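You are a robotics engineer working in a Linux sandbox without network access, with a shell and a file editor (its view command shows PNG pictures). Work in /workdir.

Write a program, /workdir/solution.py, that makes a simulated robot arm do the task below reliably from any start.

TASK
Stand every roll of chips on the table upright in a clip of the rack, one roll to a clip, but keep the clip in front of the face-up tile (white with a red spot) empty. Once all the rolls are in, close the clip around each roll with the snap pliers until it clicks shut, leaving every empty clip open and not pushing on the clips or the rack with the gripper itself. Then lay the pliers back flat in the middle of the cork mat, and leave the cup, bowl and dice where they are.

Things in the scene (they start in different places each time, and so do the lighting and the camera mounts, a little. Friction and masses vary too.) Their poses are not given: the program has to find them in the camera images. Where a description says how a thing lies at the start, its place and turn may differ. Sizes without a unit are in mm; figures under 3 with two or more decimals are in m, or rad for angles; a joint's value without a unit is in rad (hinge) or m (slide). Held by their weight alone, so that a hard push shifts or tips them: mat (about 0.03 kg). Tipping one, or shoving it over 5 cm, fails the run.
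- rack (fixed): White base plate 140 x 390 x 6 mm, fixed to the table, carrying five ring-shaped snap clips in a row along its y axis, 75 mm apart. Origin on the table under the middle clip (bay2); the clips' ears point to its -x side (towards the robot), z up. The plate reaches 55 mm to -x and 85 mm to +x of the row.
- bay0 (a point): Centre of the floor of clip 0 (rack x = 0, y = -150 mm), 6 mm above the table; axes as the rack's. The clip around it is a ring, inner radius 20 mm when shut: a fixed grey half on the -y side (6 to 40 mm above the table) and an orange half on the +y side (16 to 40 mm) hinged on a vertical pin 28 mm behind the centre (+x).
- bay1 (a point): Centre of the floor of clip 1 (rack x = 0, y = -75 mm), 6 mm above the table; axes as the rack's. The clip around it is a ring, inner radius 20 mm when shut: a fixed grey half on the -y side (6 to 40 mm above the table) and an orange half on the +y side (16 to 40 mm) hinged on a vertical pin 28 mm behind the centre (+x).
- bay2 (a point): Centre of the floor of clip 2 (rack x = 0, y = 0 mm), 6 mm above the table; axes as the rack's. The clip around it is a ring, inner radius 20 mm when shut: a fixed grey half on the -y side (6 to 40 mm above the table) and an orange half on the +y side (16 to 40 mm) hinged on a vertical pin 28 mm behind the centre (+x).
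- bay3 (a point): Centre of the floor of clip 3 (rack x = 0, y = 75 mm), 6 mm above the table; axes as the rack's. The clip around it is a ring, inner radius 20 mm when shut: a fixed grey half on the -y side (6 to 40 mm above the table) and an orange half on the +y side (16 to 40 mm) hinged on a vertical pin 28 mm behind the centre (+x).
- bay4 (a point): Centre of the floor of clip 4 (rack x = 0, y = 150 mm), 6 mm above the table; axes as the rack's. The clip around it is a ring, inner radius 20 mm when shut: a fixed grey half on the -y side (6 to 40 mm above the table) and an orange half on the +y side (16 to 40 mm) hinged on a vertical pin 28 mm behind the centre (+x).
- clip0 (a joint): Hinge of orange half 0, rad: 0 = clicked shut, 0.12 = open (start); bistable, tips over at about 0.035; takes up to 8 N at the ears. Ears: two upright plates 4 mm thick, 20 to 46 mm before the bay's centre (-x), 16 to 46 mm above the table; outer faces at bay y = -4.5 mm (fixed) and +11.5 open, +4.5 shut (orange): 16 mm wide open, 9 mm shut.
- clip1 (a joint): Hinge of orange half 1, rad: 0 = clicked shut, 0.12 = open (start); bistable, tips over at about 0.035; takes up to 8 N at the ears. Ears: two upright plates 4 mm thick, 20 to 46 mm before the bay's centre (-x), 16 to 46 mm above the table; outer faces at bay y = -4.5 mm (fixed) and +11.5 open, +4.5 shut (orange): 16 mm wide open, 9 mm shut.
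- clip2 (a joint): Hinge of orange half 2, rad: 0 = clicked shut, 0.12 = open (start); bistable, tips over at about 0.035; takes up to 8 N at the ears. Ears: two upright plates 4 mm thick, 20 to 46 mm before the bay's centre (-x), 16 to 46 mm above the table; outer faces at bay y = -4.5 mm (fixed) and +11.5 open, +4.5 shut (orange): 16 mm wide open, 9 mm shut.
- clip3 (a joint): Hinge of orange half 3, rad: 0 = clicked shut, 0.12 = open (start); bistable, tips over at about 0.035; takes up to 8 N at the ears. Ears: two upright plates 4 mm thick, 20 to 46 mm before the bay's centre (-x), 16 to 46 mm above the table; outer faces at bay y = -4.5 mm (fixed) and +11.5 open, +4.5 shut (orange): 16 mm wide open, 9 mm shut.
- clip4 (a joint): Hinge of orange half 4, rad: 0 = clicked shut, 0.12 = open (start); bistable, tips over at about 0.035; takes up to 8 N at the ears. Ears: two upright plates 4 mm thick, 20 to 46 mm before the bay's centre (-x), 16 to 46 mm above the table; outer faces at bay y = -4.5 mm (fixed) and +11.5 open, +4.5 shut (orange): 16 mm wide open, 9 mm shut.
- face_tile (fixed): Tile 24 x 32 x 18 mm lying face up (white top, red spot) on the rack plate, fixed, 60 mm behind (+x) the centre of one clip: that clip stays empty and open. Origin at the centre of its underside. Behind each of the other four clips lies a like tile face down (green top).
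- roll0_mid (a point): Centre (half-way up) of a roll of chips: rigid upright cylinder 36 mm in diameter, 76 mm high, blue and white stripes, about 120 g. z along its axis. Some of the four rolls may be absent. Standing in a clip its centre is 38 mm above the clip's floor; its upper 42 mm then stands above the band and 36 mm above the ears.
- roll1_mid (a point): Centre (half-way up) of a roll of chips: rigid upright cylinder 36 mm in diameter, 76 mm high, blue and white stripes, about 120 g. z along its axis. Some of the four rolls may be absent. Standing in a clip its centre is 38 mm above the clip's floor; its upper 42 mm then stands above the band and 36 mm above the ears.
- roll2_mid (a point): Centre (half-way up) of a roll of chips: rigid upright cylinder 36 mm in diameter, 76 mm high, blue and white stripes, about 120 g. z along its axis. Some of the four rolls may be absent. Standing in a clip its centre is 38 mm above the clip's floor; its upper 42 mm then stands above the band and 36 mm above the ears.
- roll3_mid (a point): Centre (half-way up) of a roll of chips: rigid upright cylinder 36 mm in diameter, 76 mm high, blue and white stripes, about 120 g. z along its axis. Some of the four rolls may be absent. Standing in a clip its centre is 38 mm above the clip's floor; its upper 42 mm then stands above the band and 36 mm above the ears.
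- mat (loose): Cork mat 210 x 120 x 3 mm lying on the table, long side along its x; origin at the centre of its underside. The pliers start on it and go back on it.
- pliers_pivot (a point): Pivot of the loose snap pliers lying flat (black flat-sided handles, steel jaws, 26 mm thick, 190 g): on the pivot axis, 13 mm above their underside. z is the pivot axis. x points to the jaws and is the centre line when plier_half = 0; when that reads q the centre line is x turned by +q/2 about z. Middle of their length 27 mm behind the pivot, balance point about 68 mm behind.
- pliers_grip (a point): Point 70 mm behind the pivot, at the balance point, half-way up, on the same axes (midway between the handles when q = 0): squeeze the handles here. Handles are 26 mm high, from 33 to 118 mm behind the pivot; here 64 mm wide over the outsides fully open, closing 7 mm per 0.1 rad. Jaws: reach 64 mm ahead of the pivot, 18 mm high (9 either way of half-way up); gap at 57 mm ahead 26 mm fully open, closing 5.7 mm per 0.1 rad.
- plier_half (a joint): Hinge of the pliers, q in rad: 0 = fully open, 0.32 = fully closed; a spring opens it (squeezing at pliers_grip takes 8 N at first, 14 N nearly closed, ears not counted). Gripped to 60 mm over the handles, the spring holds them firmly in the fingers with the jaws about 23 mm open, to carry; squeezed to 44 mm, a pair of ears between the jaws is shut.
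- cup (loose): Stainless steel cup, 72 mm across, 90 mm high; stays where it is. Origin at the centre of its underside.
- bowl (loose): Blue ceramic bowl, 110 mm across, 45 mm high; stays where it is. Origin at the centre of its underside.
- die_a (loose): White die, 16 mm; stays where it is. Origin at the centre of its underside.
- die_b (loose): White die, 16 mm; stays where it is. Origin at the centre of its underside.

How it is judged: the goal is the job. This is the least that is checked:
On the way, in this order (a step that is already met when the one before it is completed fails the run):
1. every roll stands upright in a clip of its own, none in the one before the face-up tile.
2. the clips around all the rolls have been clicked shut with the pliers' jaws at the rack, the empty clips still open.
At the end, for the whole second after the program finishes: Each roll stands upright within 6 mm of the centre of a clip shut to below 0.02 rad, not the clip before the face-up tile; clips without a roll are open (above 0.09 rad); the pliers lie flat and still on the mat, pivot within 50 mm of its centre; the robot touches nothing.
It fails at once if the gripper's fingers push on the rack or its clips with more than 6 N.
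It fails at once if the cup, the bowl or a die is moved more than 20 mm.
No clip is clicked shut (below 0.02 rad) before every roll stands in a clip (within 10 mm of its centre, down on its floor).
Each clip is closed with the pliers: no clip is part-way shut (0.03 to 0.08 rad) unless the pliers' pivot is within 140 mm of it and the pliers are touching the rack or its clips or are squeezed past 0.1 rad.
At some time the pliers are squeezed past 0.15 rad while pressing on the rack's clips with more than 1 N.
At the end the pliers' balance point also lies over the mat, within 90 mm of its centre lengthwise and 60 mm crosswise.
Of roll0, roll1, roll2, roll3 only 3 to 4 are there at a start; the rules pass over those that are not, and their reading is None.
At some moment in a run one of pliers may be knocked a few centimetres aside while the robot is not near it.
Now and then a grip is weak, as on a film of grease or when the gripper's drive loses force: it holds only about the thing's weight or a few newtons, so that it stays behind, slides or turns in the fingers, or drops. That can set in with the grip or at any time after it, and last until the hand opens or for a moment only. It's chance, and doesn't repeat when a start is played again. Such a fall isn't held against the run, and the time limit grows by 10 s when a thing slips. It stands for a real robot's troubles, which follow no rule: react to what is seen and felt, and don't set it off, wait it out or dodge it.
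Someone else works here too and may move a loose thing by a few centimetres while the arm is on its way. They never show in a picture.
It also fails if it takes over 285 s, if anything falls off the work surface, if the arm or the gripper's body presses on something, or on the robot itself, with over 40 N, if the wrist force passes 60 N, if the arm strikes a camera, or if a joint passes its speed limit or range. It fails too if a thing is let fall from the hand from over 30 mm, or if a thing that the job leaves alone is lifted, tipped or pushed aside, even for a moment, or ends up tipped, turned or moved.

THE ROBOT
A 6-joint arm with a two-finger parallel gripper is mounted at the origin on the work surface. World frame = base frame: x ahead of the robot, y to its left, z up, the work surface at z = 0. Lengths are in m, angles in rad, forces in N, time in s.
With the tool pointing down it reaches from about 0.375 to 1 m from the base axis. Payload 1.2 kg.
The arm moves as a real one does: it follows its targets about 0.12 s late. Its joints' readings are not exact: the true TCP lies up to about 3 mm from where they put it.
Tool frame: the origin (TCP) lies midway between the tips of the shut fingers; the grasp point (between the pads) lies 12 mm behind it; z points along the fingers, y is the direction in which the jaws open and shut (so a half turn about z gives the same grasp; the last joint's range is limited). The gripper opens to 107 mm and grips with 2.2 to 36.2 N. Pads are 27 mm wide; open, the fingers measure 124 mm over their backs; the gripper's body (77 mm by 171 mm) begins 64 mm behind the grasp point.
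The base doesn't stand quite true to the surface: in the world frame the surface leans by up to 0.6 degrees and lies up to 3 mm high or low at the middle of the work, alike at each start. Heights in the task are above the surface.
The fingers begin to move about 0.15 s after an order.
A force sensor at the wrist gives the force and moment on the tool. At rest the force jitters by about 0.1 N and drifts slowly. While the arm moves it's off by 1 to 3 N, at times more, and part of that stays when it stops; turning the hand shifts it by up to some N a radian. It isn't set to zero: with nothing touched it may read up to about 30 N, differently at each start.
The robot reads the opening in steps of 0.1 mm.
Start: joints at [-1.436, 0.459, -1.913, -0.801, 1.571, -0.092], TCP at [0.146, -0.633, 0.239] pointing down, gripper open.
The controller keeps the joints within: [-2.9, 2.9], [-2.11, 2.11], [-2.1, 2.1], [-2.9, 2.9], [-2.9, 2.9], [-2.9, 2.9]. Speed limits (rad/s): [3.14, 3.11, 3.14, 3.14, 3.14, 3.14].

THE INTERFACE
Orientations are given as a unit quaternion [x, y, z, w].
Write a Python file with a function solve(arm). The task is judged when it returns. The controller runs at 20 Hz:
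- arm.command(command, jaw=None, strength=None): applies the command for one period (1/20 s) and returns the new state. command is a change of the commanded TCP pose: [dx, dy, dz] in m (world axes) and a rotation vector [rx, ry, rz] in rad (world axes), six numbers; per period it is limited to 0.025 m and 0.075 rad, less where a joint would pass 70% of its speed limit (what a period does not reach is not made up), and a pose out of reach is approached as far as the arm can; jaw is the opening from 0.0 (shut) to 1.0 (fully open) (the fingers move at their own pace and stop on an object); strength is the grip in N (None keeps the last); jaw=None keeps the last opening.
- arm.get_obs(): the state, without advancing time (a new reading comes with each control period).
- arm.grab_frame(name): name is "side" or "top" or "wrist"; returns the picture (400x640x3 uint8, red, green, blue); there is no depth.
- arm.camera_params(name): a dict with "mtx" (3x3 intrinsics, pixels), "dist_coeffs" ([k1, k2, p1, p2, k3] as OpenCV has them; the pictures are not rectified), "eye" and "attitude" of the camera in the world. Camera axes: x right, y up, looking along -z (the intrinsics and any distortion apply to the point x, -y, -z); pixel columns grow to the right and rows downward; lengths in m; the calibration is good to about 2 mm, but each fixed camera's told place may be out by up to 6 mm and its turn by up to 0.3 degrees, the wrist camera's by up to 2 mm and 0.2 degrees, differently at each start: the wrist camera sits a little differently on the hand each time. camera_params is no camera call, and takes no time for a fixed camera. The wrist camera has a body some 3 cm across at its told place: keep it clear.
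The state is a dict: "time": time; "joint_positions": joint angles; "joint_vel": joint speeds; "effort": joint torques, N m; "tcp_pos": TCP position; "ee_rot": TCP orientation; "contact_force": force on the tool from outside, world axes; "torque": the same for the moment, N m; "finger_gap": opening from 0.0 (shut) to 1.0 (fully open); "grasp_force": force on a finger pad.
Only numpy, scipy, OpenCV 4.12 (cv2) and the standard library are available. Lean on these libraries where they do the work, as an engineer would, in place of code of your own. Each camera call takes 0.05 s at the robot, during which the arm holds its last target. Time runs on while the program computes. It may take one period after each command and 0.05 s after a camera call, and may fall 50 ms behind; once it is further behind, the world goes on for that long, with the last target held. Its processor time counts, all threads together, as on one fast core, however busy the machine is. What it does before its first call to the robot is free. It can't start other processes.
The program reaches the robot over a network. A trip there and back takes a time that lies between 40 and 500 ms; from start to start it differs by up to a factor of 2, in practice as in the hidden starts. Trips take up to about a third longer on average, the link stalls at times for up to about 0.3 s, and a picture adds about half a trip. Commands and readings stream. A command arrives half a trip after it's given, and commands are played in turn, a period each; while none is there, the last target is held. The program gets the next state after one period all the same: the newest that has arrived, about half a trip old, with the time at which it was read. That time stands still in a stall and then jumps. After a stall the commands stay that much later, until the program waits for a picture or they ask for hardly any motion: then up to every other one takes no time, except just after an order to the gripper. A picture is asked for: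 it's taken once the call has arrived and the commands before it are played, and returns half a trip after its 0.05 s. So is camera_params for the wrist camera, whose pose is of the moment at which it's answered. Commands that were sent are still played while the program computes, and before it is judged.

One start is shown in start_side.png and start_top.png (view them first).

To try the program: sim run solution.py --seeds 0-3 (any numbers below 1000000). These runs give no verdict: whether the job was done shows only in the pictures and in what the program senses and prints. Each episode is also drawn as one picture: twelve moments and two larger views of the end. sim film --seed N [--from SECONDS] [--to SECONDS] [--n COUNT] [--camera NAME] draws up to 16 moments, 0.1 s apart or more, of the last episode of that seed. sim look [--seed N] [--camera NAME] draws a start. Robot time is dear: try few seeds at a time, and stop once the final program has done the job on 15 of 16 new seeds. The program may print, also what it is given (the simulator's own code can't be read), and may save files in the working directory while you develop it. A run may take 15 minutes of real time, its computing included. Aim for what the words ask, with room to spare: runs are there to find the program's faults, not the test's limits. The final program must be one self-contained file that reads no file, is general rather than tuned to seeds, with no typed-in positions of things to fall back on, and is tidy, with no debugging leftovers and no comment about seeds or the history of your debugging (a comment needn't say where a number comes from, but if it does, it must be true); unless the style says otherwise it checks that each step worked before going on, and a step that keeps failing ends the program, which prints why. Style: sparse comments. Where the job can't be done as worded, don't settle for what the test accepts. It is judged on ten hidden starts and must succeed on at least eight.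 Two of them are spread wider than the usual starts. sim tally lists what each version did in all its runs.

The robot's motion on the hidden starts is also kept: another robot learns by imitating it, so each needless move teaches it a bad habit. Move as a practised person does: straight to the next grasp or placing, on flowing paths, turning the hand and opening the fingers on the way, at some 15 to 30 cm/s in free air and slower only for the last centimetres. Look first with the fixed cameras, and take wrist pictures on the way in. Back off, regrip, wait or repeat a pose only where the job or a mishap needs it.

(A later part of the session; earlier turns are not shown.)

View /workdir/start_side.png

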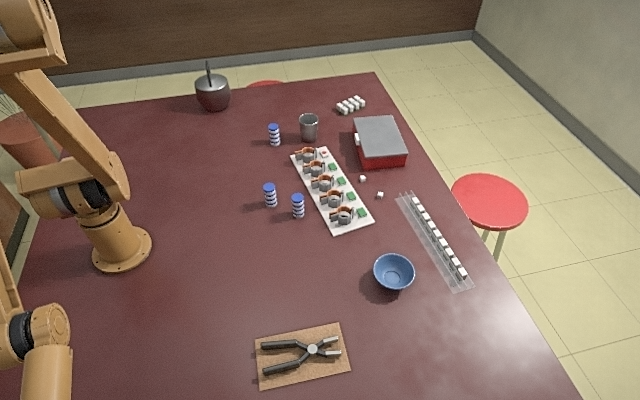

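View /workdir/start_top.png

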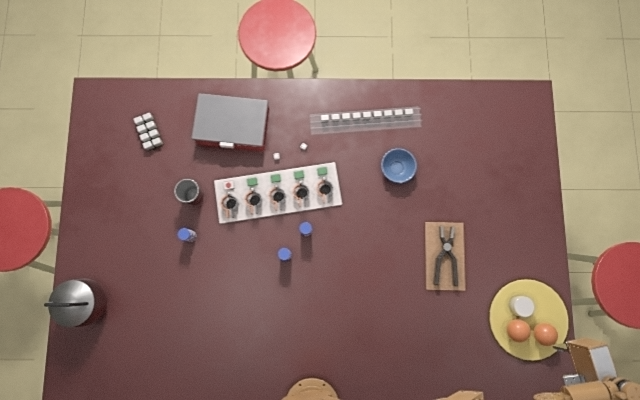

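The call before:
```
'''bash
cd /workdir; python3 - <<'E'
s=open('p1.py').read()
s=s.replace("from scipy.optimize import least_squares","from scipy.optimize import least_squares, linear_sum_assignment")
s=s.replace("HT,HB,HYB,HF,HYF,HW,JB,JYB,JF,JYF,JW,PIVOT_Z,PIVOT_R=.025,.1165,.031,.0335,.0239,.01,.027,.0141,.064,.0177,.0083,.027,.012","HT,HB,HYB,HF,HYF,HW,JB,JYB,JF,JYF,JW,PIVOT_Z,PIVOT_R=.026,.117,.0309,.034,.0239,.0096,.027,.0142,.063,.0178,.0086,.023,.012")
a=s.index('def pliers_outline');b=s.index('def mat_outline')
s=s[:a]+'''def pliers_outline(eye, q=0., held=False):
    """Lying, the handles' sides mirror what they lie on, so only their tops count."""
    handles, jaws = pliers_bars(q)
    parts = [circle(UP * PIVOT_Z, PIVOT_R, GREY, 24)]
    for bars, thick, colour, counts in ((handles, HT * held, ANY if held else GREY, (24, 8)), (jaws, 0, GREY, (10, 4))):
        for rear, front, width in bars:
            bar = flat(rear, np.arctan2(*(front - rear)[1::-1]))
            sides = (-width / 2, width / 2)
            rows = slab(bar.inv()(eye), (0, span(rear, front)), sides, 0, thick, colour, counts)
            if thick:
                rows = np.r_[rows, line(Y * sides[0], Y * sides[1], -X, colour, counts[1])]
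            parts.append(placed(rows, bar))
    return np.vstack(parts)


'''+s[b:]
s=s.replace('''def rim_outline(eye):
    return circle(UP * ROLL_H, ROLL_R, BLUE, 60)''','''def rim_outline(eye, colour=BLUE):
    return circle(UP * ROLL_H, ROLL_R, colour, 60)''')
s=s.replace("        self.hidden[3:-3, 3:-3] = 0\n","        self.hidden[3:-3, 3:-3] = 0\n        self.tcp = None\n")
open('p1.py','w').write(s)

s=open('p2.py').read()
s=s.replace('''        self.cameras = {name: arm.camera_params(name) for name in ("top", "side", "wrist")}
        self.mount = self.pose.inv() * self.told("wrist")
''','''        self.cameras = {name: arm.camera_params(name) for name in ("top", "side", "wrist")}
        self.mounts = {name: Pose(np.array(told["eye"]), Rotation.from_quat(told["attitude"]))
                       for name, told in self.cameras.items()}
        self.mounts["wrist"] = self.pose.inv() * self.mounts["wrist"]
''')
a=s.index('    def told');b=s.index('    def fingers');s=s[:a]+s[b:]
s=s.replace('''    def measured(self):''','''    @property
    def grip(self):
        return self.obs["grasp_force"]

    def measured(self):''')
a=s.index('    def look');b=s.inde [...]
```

```text
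4 [7, 7, 8, 8] [ 0.667 -0.301  0.045] None 0.637051365
3 [17, 18, 16] [ 0.724 -0.277  0.045] None 0.626598301
4 [1, 2, 3, 2] [ 0.715 -0.256  0.045] None 0.6248116669999999
4 [3, 2, 3, 5] [ 0.748 -0.265  0.045] None 0.6514117800000001
3 [1, 4, 2] [ 0.679 -0.232  0.045] None 0.6017008320000006
4 [0, 2, 3, 6] [ 0.7   -0.25   0.045] None 0.618499108
4 [8, 9, 10, 11] [ 0.703 -0.307  0.045] None 0.6164349980000008
4 [5, 6, 4, 7] [ 0.685 -0.304  0.045] None 0.5572136150000002
4 [8, 7, 7, 7] [ 0.679 -0.286  0.045] None 0.559914376
3 [11, 11, 14] [ 0.673 -0.226  0.045] None 0.6309878130000008
3 [10, 12, 14] [ 0.691 -0.292  0.045] None 0.643144147000001
4 [9, 8, 9] [ 0.679 -0.289  0.045] None 0.6315166619999992
seed 0: ran (53.98 s, 0.88 s of it while the program computed)
  peaks (forces smoothed over 0.04 s; joint_speed as a share of its limit): {'wrist_N': 4.07, 'joint_speed': 0.34}; upsets: ['pliers knocked at 50.3 s']
  printed:
    0.0 #1 rack [0.601  0.1465 0.0012] 0.1083 3 [array([0.4866, 0.0436]), array([ 0.4331, -0.0456]), array([0.4796, 0.1749]), array([0.3855, 0.33  ])]
    5.8 #2 look [ 1.8605 -0.4866 -0.2794] [0.0116 0.0008 0.0083] 0.0041 0 gap 54.0432 0.0
    5.8 #2 roll [-5.2508 -2.7834  1.231 ] [0. 0. 1.]
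    8.8 #3 look [ 0.5399 -0.1208 -0.7081] [-0.0007  0.0007  0.0001] 0.0085 0 gap 35.7622 13.9986
    8.8 #3 held 1.0 [-1.5091  0.067   2.1733] [-0.0149 -0.0036  0.9999]
    8.8 #3 rack 0.0 0.9926 [-4.4949 -3.8247 -1.0482] [0.5965 0.1427 0.0001] 0.1169 [-0.0017 -0.0053  1.    ]
    8.8 #3 shift [ -4.5389  -4.0935 -29.6277] -0.0135
    11.7 #4 look [-0.4255 -0.1657 -0.4637] [-0.0003 -0.0003 -0.    ] 0.0094 0 gap 54.0432 0.0
    11.7 #4 roll [-1.2846  1.981   0.4199] [0. 0. 1.]
    14.5 #5 look [ 0.5151  0.2531 -0.7719] [-0.0007  0.0006 -0.0004] 0.0095 0 gap 35.7622 13.9979
    14.5 #5 held 0.9639 [-1.1422 -0.0748 -0.1868] [-0.0118 -0.0026  0.9999]
    14.5 #5 rack 0.0 0.9943 [ 0.383   0.4105 -0.0866] [0.5969 0.1431 0.    ] 0.1174 [-0.0028 -0.0067  1.    ]
    14.5 #5 shift [ -0.4913   0.4431 -30.362 ] -0.0091
    17.4 #6 look [-0.3421  0.0249 -0.3098] [-0.0009 -0.     -0.    ] 0.0052 0 gap 54.0432 0.0
    17.4 #6 roll [0.0013 1.8784 0.9249] [0. 0. 1.]
    20.2 #7 look [ 0.5139  0.8693 -0.8275] [-0.0008  0.0005 -0.0011] 0.0075 0 gap 35.7622 13.9978
    20.2 #7 held 0.9759 [-1.1533  0.0869  0.0027] [-0.0135 -0.0037  0.9999]
    20.2 #7 rack 0.0 0.9733 [ 0.4205  0.2325 -0.0726] [ 0.5973  0.1433 -0.    ] 0.1185 [-0.0025 -0.0064  1.    ]
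    20.2 #7 shift [ -0.3848   0.2752 -30.0678] -0.011
    23.6 #8 look [-0.4189  0.0505 -0.6075] [-0.0013 -0.0003  0.0001] 0.0055 0 gap 54.0432 0.0
    23.6 #8 roll [1.3926 2.518  1.62  ] [ 0. -0.  1.]
    26.6 #9 look [ 0.4844  0.8364 -0.9062] [-0.0012  0.0003 -0.0011] 0.0048 0 gap 35.7622 13.9996
    26.6 #9 held 0.9759 [-0.5648  0.037  -0.743 ] [-0.0098 -0.0021  0.9999]
    26.6 #9 rack 0.0 1.0 [0.9455 0.3969 0.1378] [0.5982 0.1437 0.0001] 0.1198 [-0.0009 -0.0116  0.9999]
    26.6 #9 shift [  0.5117   0.2752 -29.7906] -0.008
    31.0 #10 look [-0.2542  0.703  -0.3681] [ 0.0002  0.0011 -0.0007] 0.0101 0 gap 86.035 0.0
    31.0 #10 pliers [ 0.53   -0.2354 -0.0018] 0.5011 [-0.0149 -0.0045  0.9999] mat [ 0.5097 -0.2478 -0.0019] 0.426 True
    31.0 #11 check [array([-0.0007,  0.0002]), array([-0.001 ,  0.1507]), array([-0.0013, -0.151 ]), array([-0.0011, -0.0751])] {0, 1, 2, 4}
    34.9 #12 look [ 0.0581 -0.0363 -0.5676] [-0.0005  0.0001 -0.0001] 0.0062 0 gap 62.1554 7.819
    34.9 #12 in hand 0.9541 [-1.3291  0.1302  0.0664] [0.0014 0.0154 0.0043] tip [-133.8542    0.6859   -5.0001]
    36.3 #12   sq 0 45.2455 25.0588 [ 0.0842 -2.0105 -0.0066]
    36.6 #13 look [0.257  0.2842 0.4431] [-0.0005  0.0014 -0.0007] 0.0022 0 gap 61.9269 7.8583
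    36.6 #13 in hand 0.7679 [ 0.3758  0.56   -2.7843] [-0.0028  0.0097 -0.0036] tip [-134.2856    0.8079   -0.9066]
    38.6 #13   sq 1 45.2455 24.6051 [ 0.138  -0.0681  0.0093]
    38.9 #14 look [0.1369 0.3059 0.4119] [-0.0006  0.0012 -0.0007] 0.0014 0 gap 62.0412 7.8508
    38.9 #14 in hand 0.7522 [ 0.1185  0.0712 -0.6936] [-0.0007  0.0017  0.0022] tip [-134.4025    1.1847    0.023 ]
    40.8 #14   sq 2 45.2455 24.1936 [-0.1805 -0.0694 -0.3933]
    41.1 #15 look [0.0881 0.1166 0.4154] [ 0.      0.001  -0.0004] 0.0019 0 gap 61.9269 7.8518
    41.1 #15 in hand 0.744 [ 0.2428  0.078  -0.4618] [ 0.0009 -0.0021  0.0044] tip [-134.6099    1.8335    0.214 ]
    43.4 #15   sq 4 45.2455 23.8579 [ 0.1065 -0.1417 -0.0785]
    43.7 #16 look [-0.0417  0.0229  0.4481] [ 0.0001  0.0006 -0.0001] 0.0056 0 gap 62.0412 7.8392
    43.7 #16 in hand 0.754 [ 0.3349  0.0735 -0.7859] [ 0.0019 -0.0007  0.0042] tip [-134.9125    2.4409    0.9087]
    46.7 #17 look [-0.0545  0.9127 -0.259 ] [-0.0002  0.0012 -0.001 ] 0.0087 0 gap 62.1554 7.8055
    46.7 #17 in hand 0.8273 [-0.6619 -0.1708  2.7899] [0.0104 0.0006 0.0039] tip [-134.3203    2.6537   -1.8215]
    46.7 #17 mat [ 0.2694  0.2345 -0.0426]
    48.9 #18 look [0.1229 0.4092 0.2269] [-0.0005  0.0011 -0.0004] 0.0087 0 gap 86.035 0.0
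    48.9 #18 end [0.0258 0.     0.0007]
    48.9 #18 END
    52.4 #21 look [0.1935 0.1336 0.3586] [-0.0008  0.0014 -0.0001] 0.0019 0 gap 106.9439 0.0
    LOG /workdir/d/r22917_7717.pkl
seed 2: ran (22.07 s, 0.61 s of it while the program computed)
  peaks (forces smoothed over 0.04 s; joint_speed as a share of its limit): {'wrist_N': 4.28, 'joint_speed': 0.42}; upsets: ['roll0 was moved 19 mm at 5.1 s']
  printed:
    0.0 #1 rack [0.6336 0.1325 0.0014] 0.3865 1 [array([0.5522, 0.3791]), array([ 0.4867, -0.1215]), array([0.524 , 0.0692]), array([0.4206, 0.155 ])]
    5.8 #2 look [10.1872  3.4416  2.1586] [0.0548 0.0214 0.0484] 0.0061 0 gap 54.0432 0.0
    5.8 #2 roll [  8.2622 -12.1814   1.3317] [0. 0. 1.]
    9.2 #3 look [ 0.2677 -0.115  -0.6462] [-0.0004  0.0005  0.0008] 0.0065 0 gap 35.7622 13.9959
    9.2 #3 held 0.9302 [-1.744  -0.4426  3.1303] [-0.0135 -0.0072  0.9999]
    9.2 #3 rack 0.0 0.971 [-6.5781 -2.5506 -2.3843] [ 0.627   0.1299 -0.001 ] 0.3895 [ 0.0012 -0.0081  1.    ]
    9.2 #3 shift [ -7.8687  -3.4751 -29.2411] -0.0138
    12.2 #4 look [-0.6878 -0.0667 -0.4244] [ 0.     -0.0006  0.0005] 0.0081 0 gap 54.0432 0.0
    12.2 #4 roll [-0.1845  1.1421  1.8347] [0. 0. 1.]
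    15.2 #5 look [ 0.3652  0.4401 -0.6844] [-0.0004  0.0007  0.    ] 0.0101 0 gap 35.7622 14.0
    15.2 #5 held 0.8851 [-0.8578  0.2487 -1.5925] [-0.0177 -0.0082  0.9998]
    15.2 #5 rack 0.0 1.0 [ 0.675   0.5106 -0.1164] [ 0.6277  0.1305 -0.0011] 0.3899 [ 0.0022 -0.0116  0.9999]
    15.2 #5 shift [  0.1883   0.2608 -31.1512] -0.0178
    17.9 #6 look [ 0.0168  0.1325 -0.1797] [-0.0005  0.0007  0.0003] 0.0057 0 gap 54.0432 0.0
    17.9 #6 roll [ 0.9763 -0.6048  4.3206] [-0.  0.  1.]
    Stopped: a roll is out of reach
    17.9 #6 END
    20.6 #9 look [0.019  0.4796 0.3902] [-0.0003  0.0013 -0.    ] 0.0025 0 gap 106.9439 0.0
    LOG /workdir/d/r22893_7719.pkl
seed 3: ran (53.54 s, 0.82 s of it while the program computed)
  peaks (forces smoothed over 0.04 s; joint_speed as a share of its limit): {'wrist_N': 8.43, 'joint_speed': 0.37}; upsets: ['roll0 was moved 25 mm at 4.6 s', 'pliers knocked at 49.9 s']
  printed:
    0.0 #1 rack [0.629  0.006  0.0008] -0.1403 0 [array([0.5589, 0.3947]), array([0.5161, 0.0674]), array([0.3759, 0.1884]), array([ 0.5136, -0.0404])]
    6.2 #2 look [-0.0749 -0.5001 -0.4084] [ 0.0014 -0.0013  0.0013] 0.0048 0 gap 54.0432 0.0
    6.2 #2 roll [-1.7947  2.8447  0.9436] [0. 0. 1.]
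    9.6 #3 look [ 0.7808  0.6289 -0.7771] [ 0.0001  0.0008 -0.001 ] 0.0064 0 gap 35.7622 13.9723
    9.6 #3 held 0.9059 [-0.6826 -0.5456 -0.8157] [-0.0162  0.0011  0.9999]
    9.6 #3 rack 0.0 0.9709 [-0.4864  2.9555 -1.715 ] [ 0.6286  0.009  -0.0009] -0.1358 [-0.0007 -0.0055  1.    ]
    9.6 #3 shift [ -1.2716   2.7993 -32.1254] -0.017
    13.0 #4 look [ 0.3742 -0.0119 -0.2868] [ 0.0001  0.001  -0.0005] 0.0069 0 gap 54.0432 0.0
    13.0 #4 roll [2.4198 0.1156 2.9202] [-0. -0.  1.]
    16.2 #5 look [0.775  0.284  0.2951] [ 0.0005  0.0024 -0.0008] 0.0054 0 gap 35.7622 13.9945
    16.2 #5 held 0.8333 [ 1.0531 -0.3199 -2.693 ] [-0.0116  0.0029  0.9999]
    16.2 #5 rack 0.07 1.0 [ 0.0866  0.5277 -0.4613] [ 0.6286  0.0095 -0.0013] -0.1343 [ 0.0008 -0.0072  1.    ]
    16.2 #5 shift [  1.4433   0.6258 -32.8494] -0.0159
    19.1 #6 look [-0.2067  0.4496 -0.6705] [ 0.0001 -0.0005 -0.0008] 0.0083 0 gap 54.0432 0.0
    19.1 #6 roll [-13.6288  21.9416   0.8942] [0. 0. 1.]
    22.0 #7 look [ 0.5492 -0.02   -0.8924] [ 0.0005  0.0004 -0.    ] 0.0075 0 gap 35.7622 14.0
    22.0 #7 held 0.8837 [-0.3509  0.1581 -1.7498] [-0.0096  0.0019  1.    ]
    22.0 #7 rack 0.0 0.9592 [-0.4656 -0.3991  0.5643] [ 0.6282  0.0091 -0.0008] -0.1361 [ 0.0014 -0.0051  1.    ]
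    22.0 #7 shift [ -0.649   -0.1792 -31.1867] -0.0123
    24.8 #8 look [-0.3186  0.2602 -0.7358] [ 0.0003 -0.0006 -0.0003] 0.0101 0 gap 54.0432 0.0
    24.8 #8 roll [-1.9393  0.864   0.8649] [-0.  0.  1.]
    27.4 #9 look [ 0.621   0.4822 -0.9363] [ 0.0005  0.0004 -0.0008] 0.0079 0 gap 35.7622 13.9999
    27.4 #9 held 0.9176 [-0.8889 -0.0258 -1.1958] [-0.018   0.0032  0.9998]
    27.4 #9 rack 0.0 0.9545 [-0.3769 -0.211   0.1443] [ 0.6278  0.0089 -0.0006] -0.1365 [ 0.0022 -0.0048  1.    ]
    27.4 #9 shift [ -0.9843   0.0526 -31.0214] -0.0215
    31.0 #10 look [ 0.383   0.3425 -0.0482] [ 0.0004  0.0011 -0.0008] 0.0028 0 gap 86.035 0.0
    31.0 #10 pliers [ 0.5327 -0.3927 -0.0018] -0.3336 [-0.0105  0.0033  0.9999] mat [ 0.4984 -0.3821 -0.0024] -0.2446 True
    31.0 #11 check [array([0.0015, 0.1524]), array([ 0.0019, -0.074 ]), array([0.0014, 0.0765]), array([0.0021, 0.0011])] {1, 2, 3, 4}
    35.2 #12 look [ 0.2551 -0.4917 -0.6212] [0.0003 0.0003 0.0007] 0.0057 0 gap 62.1554 7.7383
    35.2 #12 in hand 0.7798 [-1.1622  0.063   0.1887] [-0.0005  0.0068 -0.0011] tip [-133.9228   -0.0754   -6.2802]
    36.6 #12   sq 1 45.017 25.7578 [-0.4657 -2.163  -0.3267]
    36.9 #13 look [0.2811 0.3426 0.3356] [-0.0001  0.0011 -0.001 ] 0.0016 0 gap 61.9269 7.7843
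    36.9 #13 in hand 0.6759 [ 0.0317 -0.682   0.0782] [0.0014 0.0011 0.0098] tip [-133.9626    0.5328   -6.2112]
    38.8 #13   sq 2 45.017 25.4633 [ 0.1573 -0.4987  0.255 ]
    39.1 #14 look [ 0.2819 -0.0329  0.3555] [ 0.001   0.0011 -0.0004] 0.0017 0 gap 61.9269 7.7812
    39.1 #14 in hand 0.7685 [-0.0152 -0.0185  0.012 ] [0.0013 0.0029 0.0018] tip [-133.9792    0.7379   -5.8378]
    41.0 #14   sq 3 45.017 25.4779 [0.3905 1.504  0.1455]
    41.3 #15 look [0.2401 0.0087 0.3578] [ 0.0008  0.0009 -0.0005] 0.0014 0 gap 61.9269 7.7778
    41.3 #15 in hand 0.8056 [-0.0036 -0.0771 -0.4273] [ 0.0039  0.0053 -0.0025] tip [-134.0347    0.2735   -4.6989]
    43.3 #15   sq 4 45.017 25.5006 [-1.4466 -0.0251  0.7308]
    43.6 #16 look [0.2276 0.1991 0.3336] [ 0.0001  0.0009 -0.0007] 0.0036 0 gap 61.9269 7.7776
    43.6 #16 in hand 0.7593 [-0.0643 -0.0093 -0.0959] [0.0032 0.0055 0.0002] tip [-134.0262    0.2521   -3.8719]
    46.5 #17 look [ 0.482   0.6902 -0.3767] [ 0.0008  0.0009 -0.001 ] 0.0093 0 gap 62.1554 7.7316
    46.5 #17 in hand 0.7719 [ 0.3824  1.3553 -2.1555] [ 0.0085 -0.0021 -0.0042] tip [-134.3332    0.9467   -1.9993]
    46.5 #17 mat None
    48.6 #18 look [0.4345 0.0667 0.1446] [ 0.0005  0.0011 -0.0004] 0.0062 0 gap 86.035 0.0
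    48.6 #18 end [0.0253 0.0002 0.0005]
    48.6 #18 END
    52.0 #21 look [0.3785 0.0384 0.3149] [ 0.0004  0.0014 -0.0003] 0.0033 0 gap 106.9439 0.0
    LOG /workdir/d/r22921_7722.pkl
seed 0 drawn, picture: /workdir/pics/film_19_0.png
seed 2 drawn, picture: /workdir/pics/film_19_2.png
seed 3 drawn, picture: /workdir/pics/film_19_3.png
3 run

real	0m51.567s
user	0m0.036s
sys	0m0.004s
```

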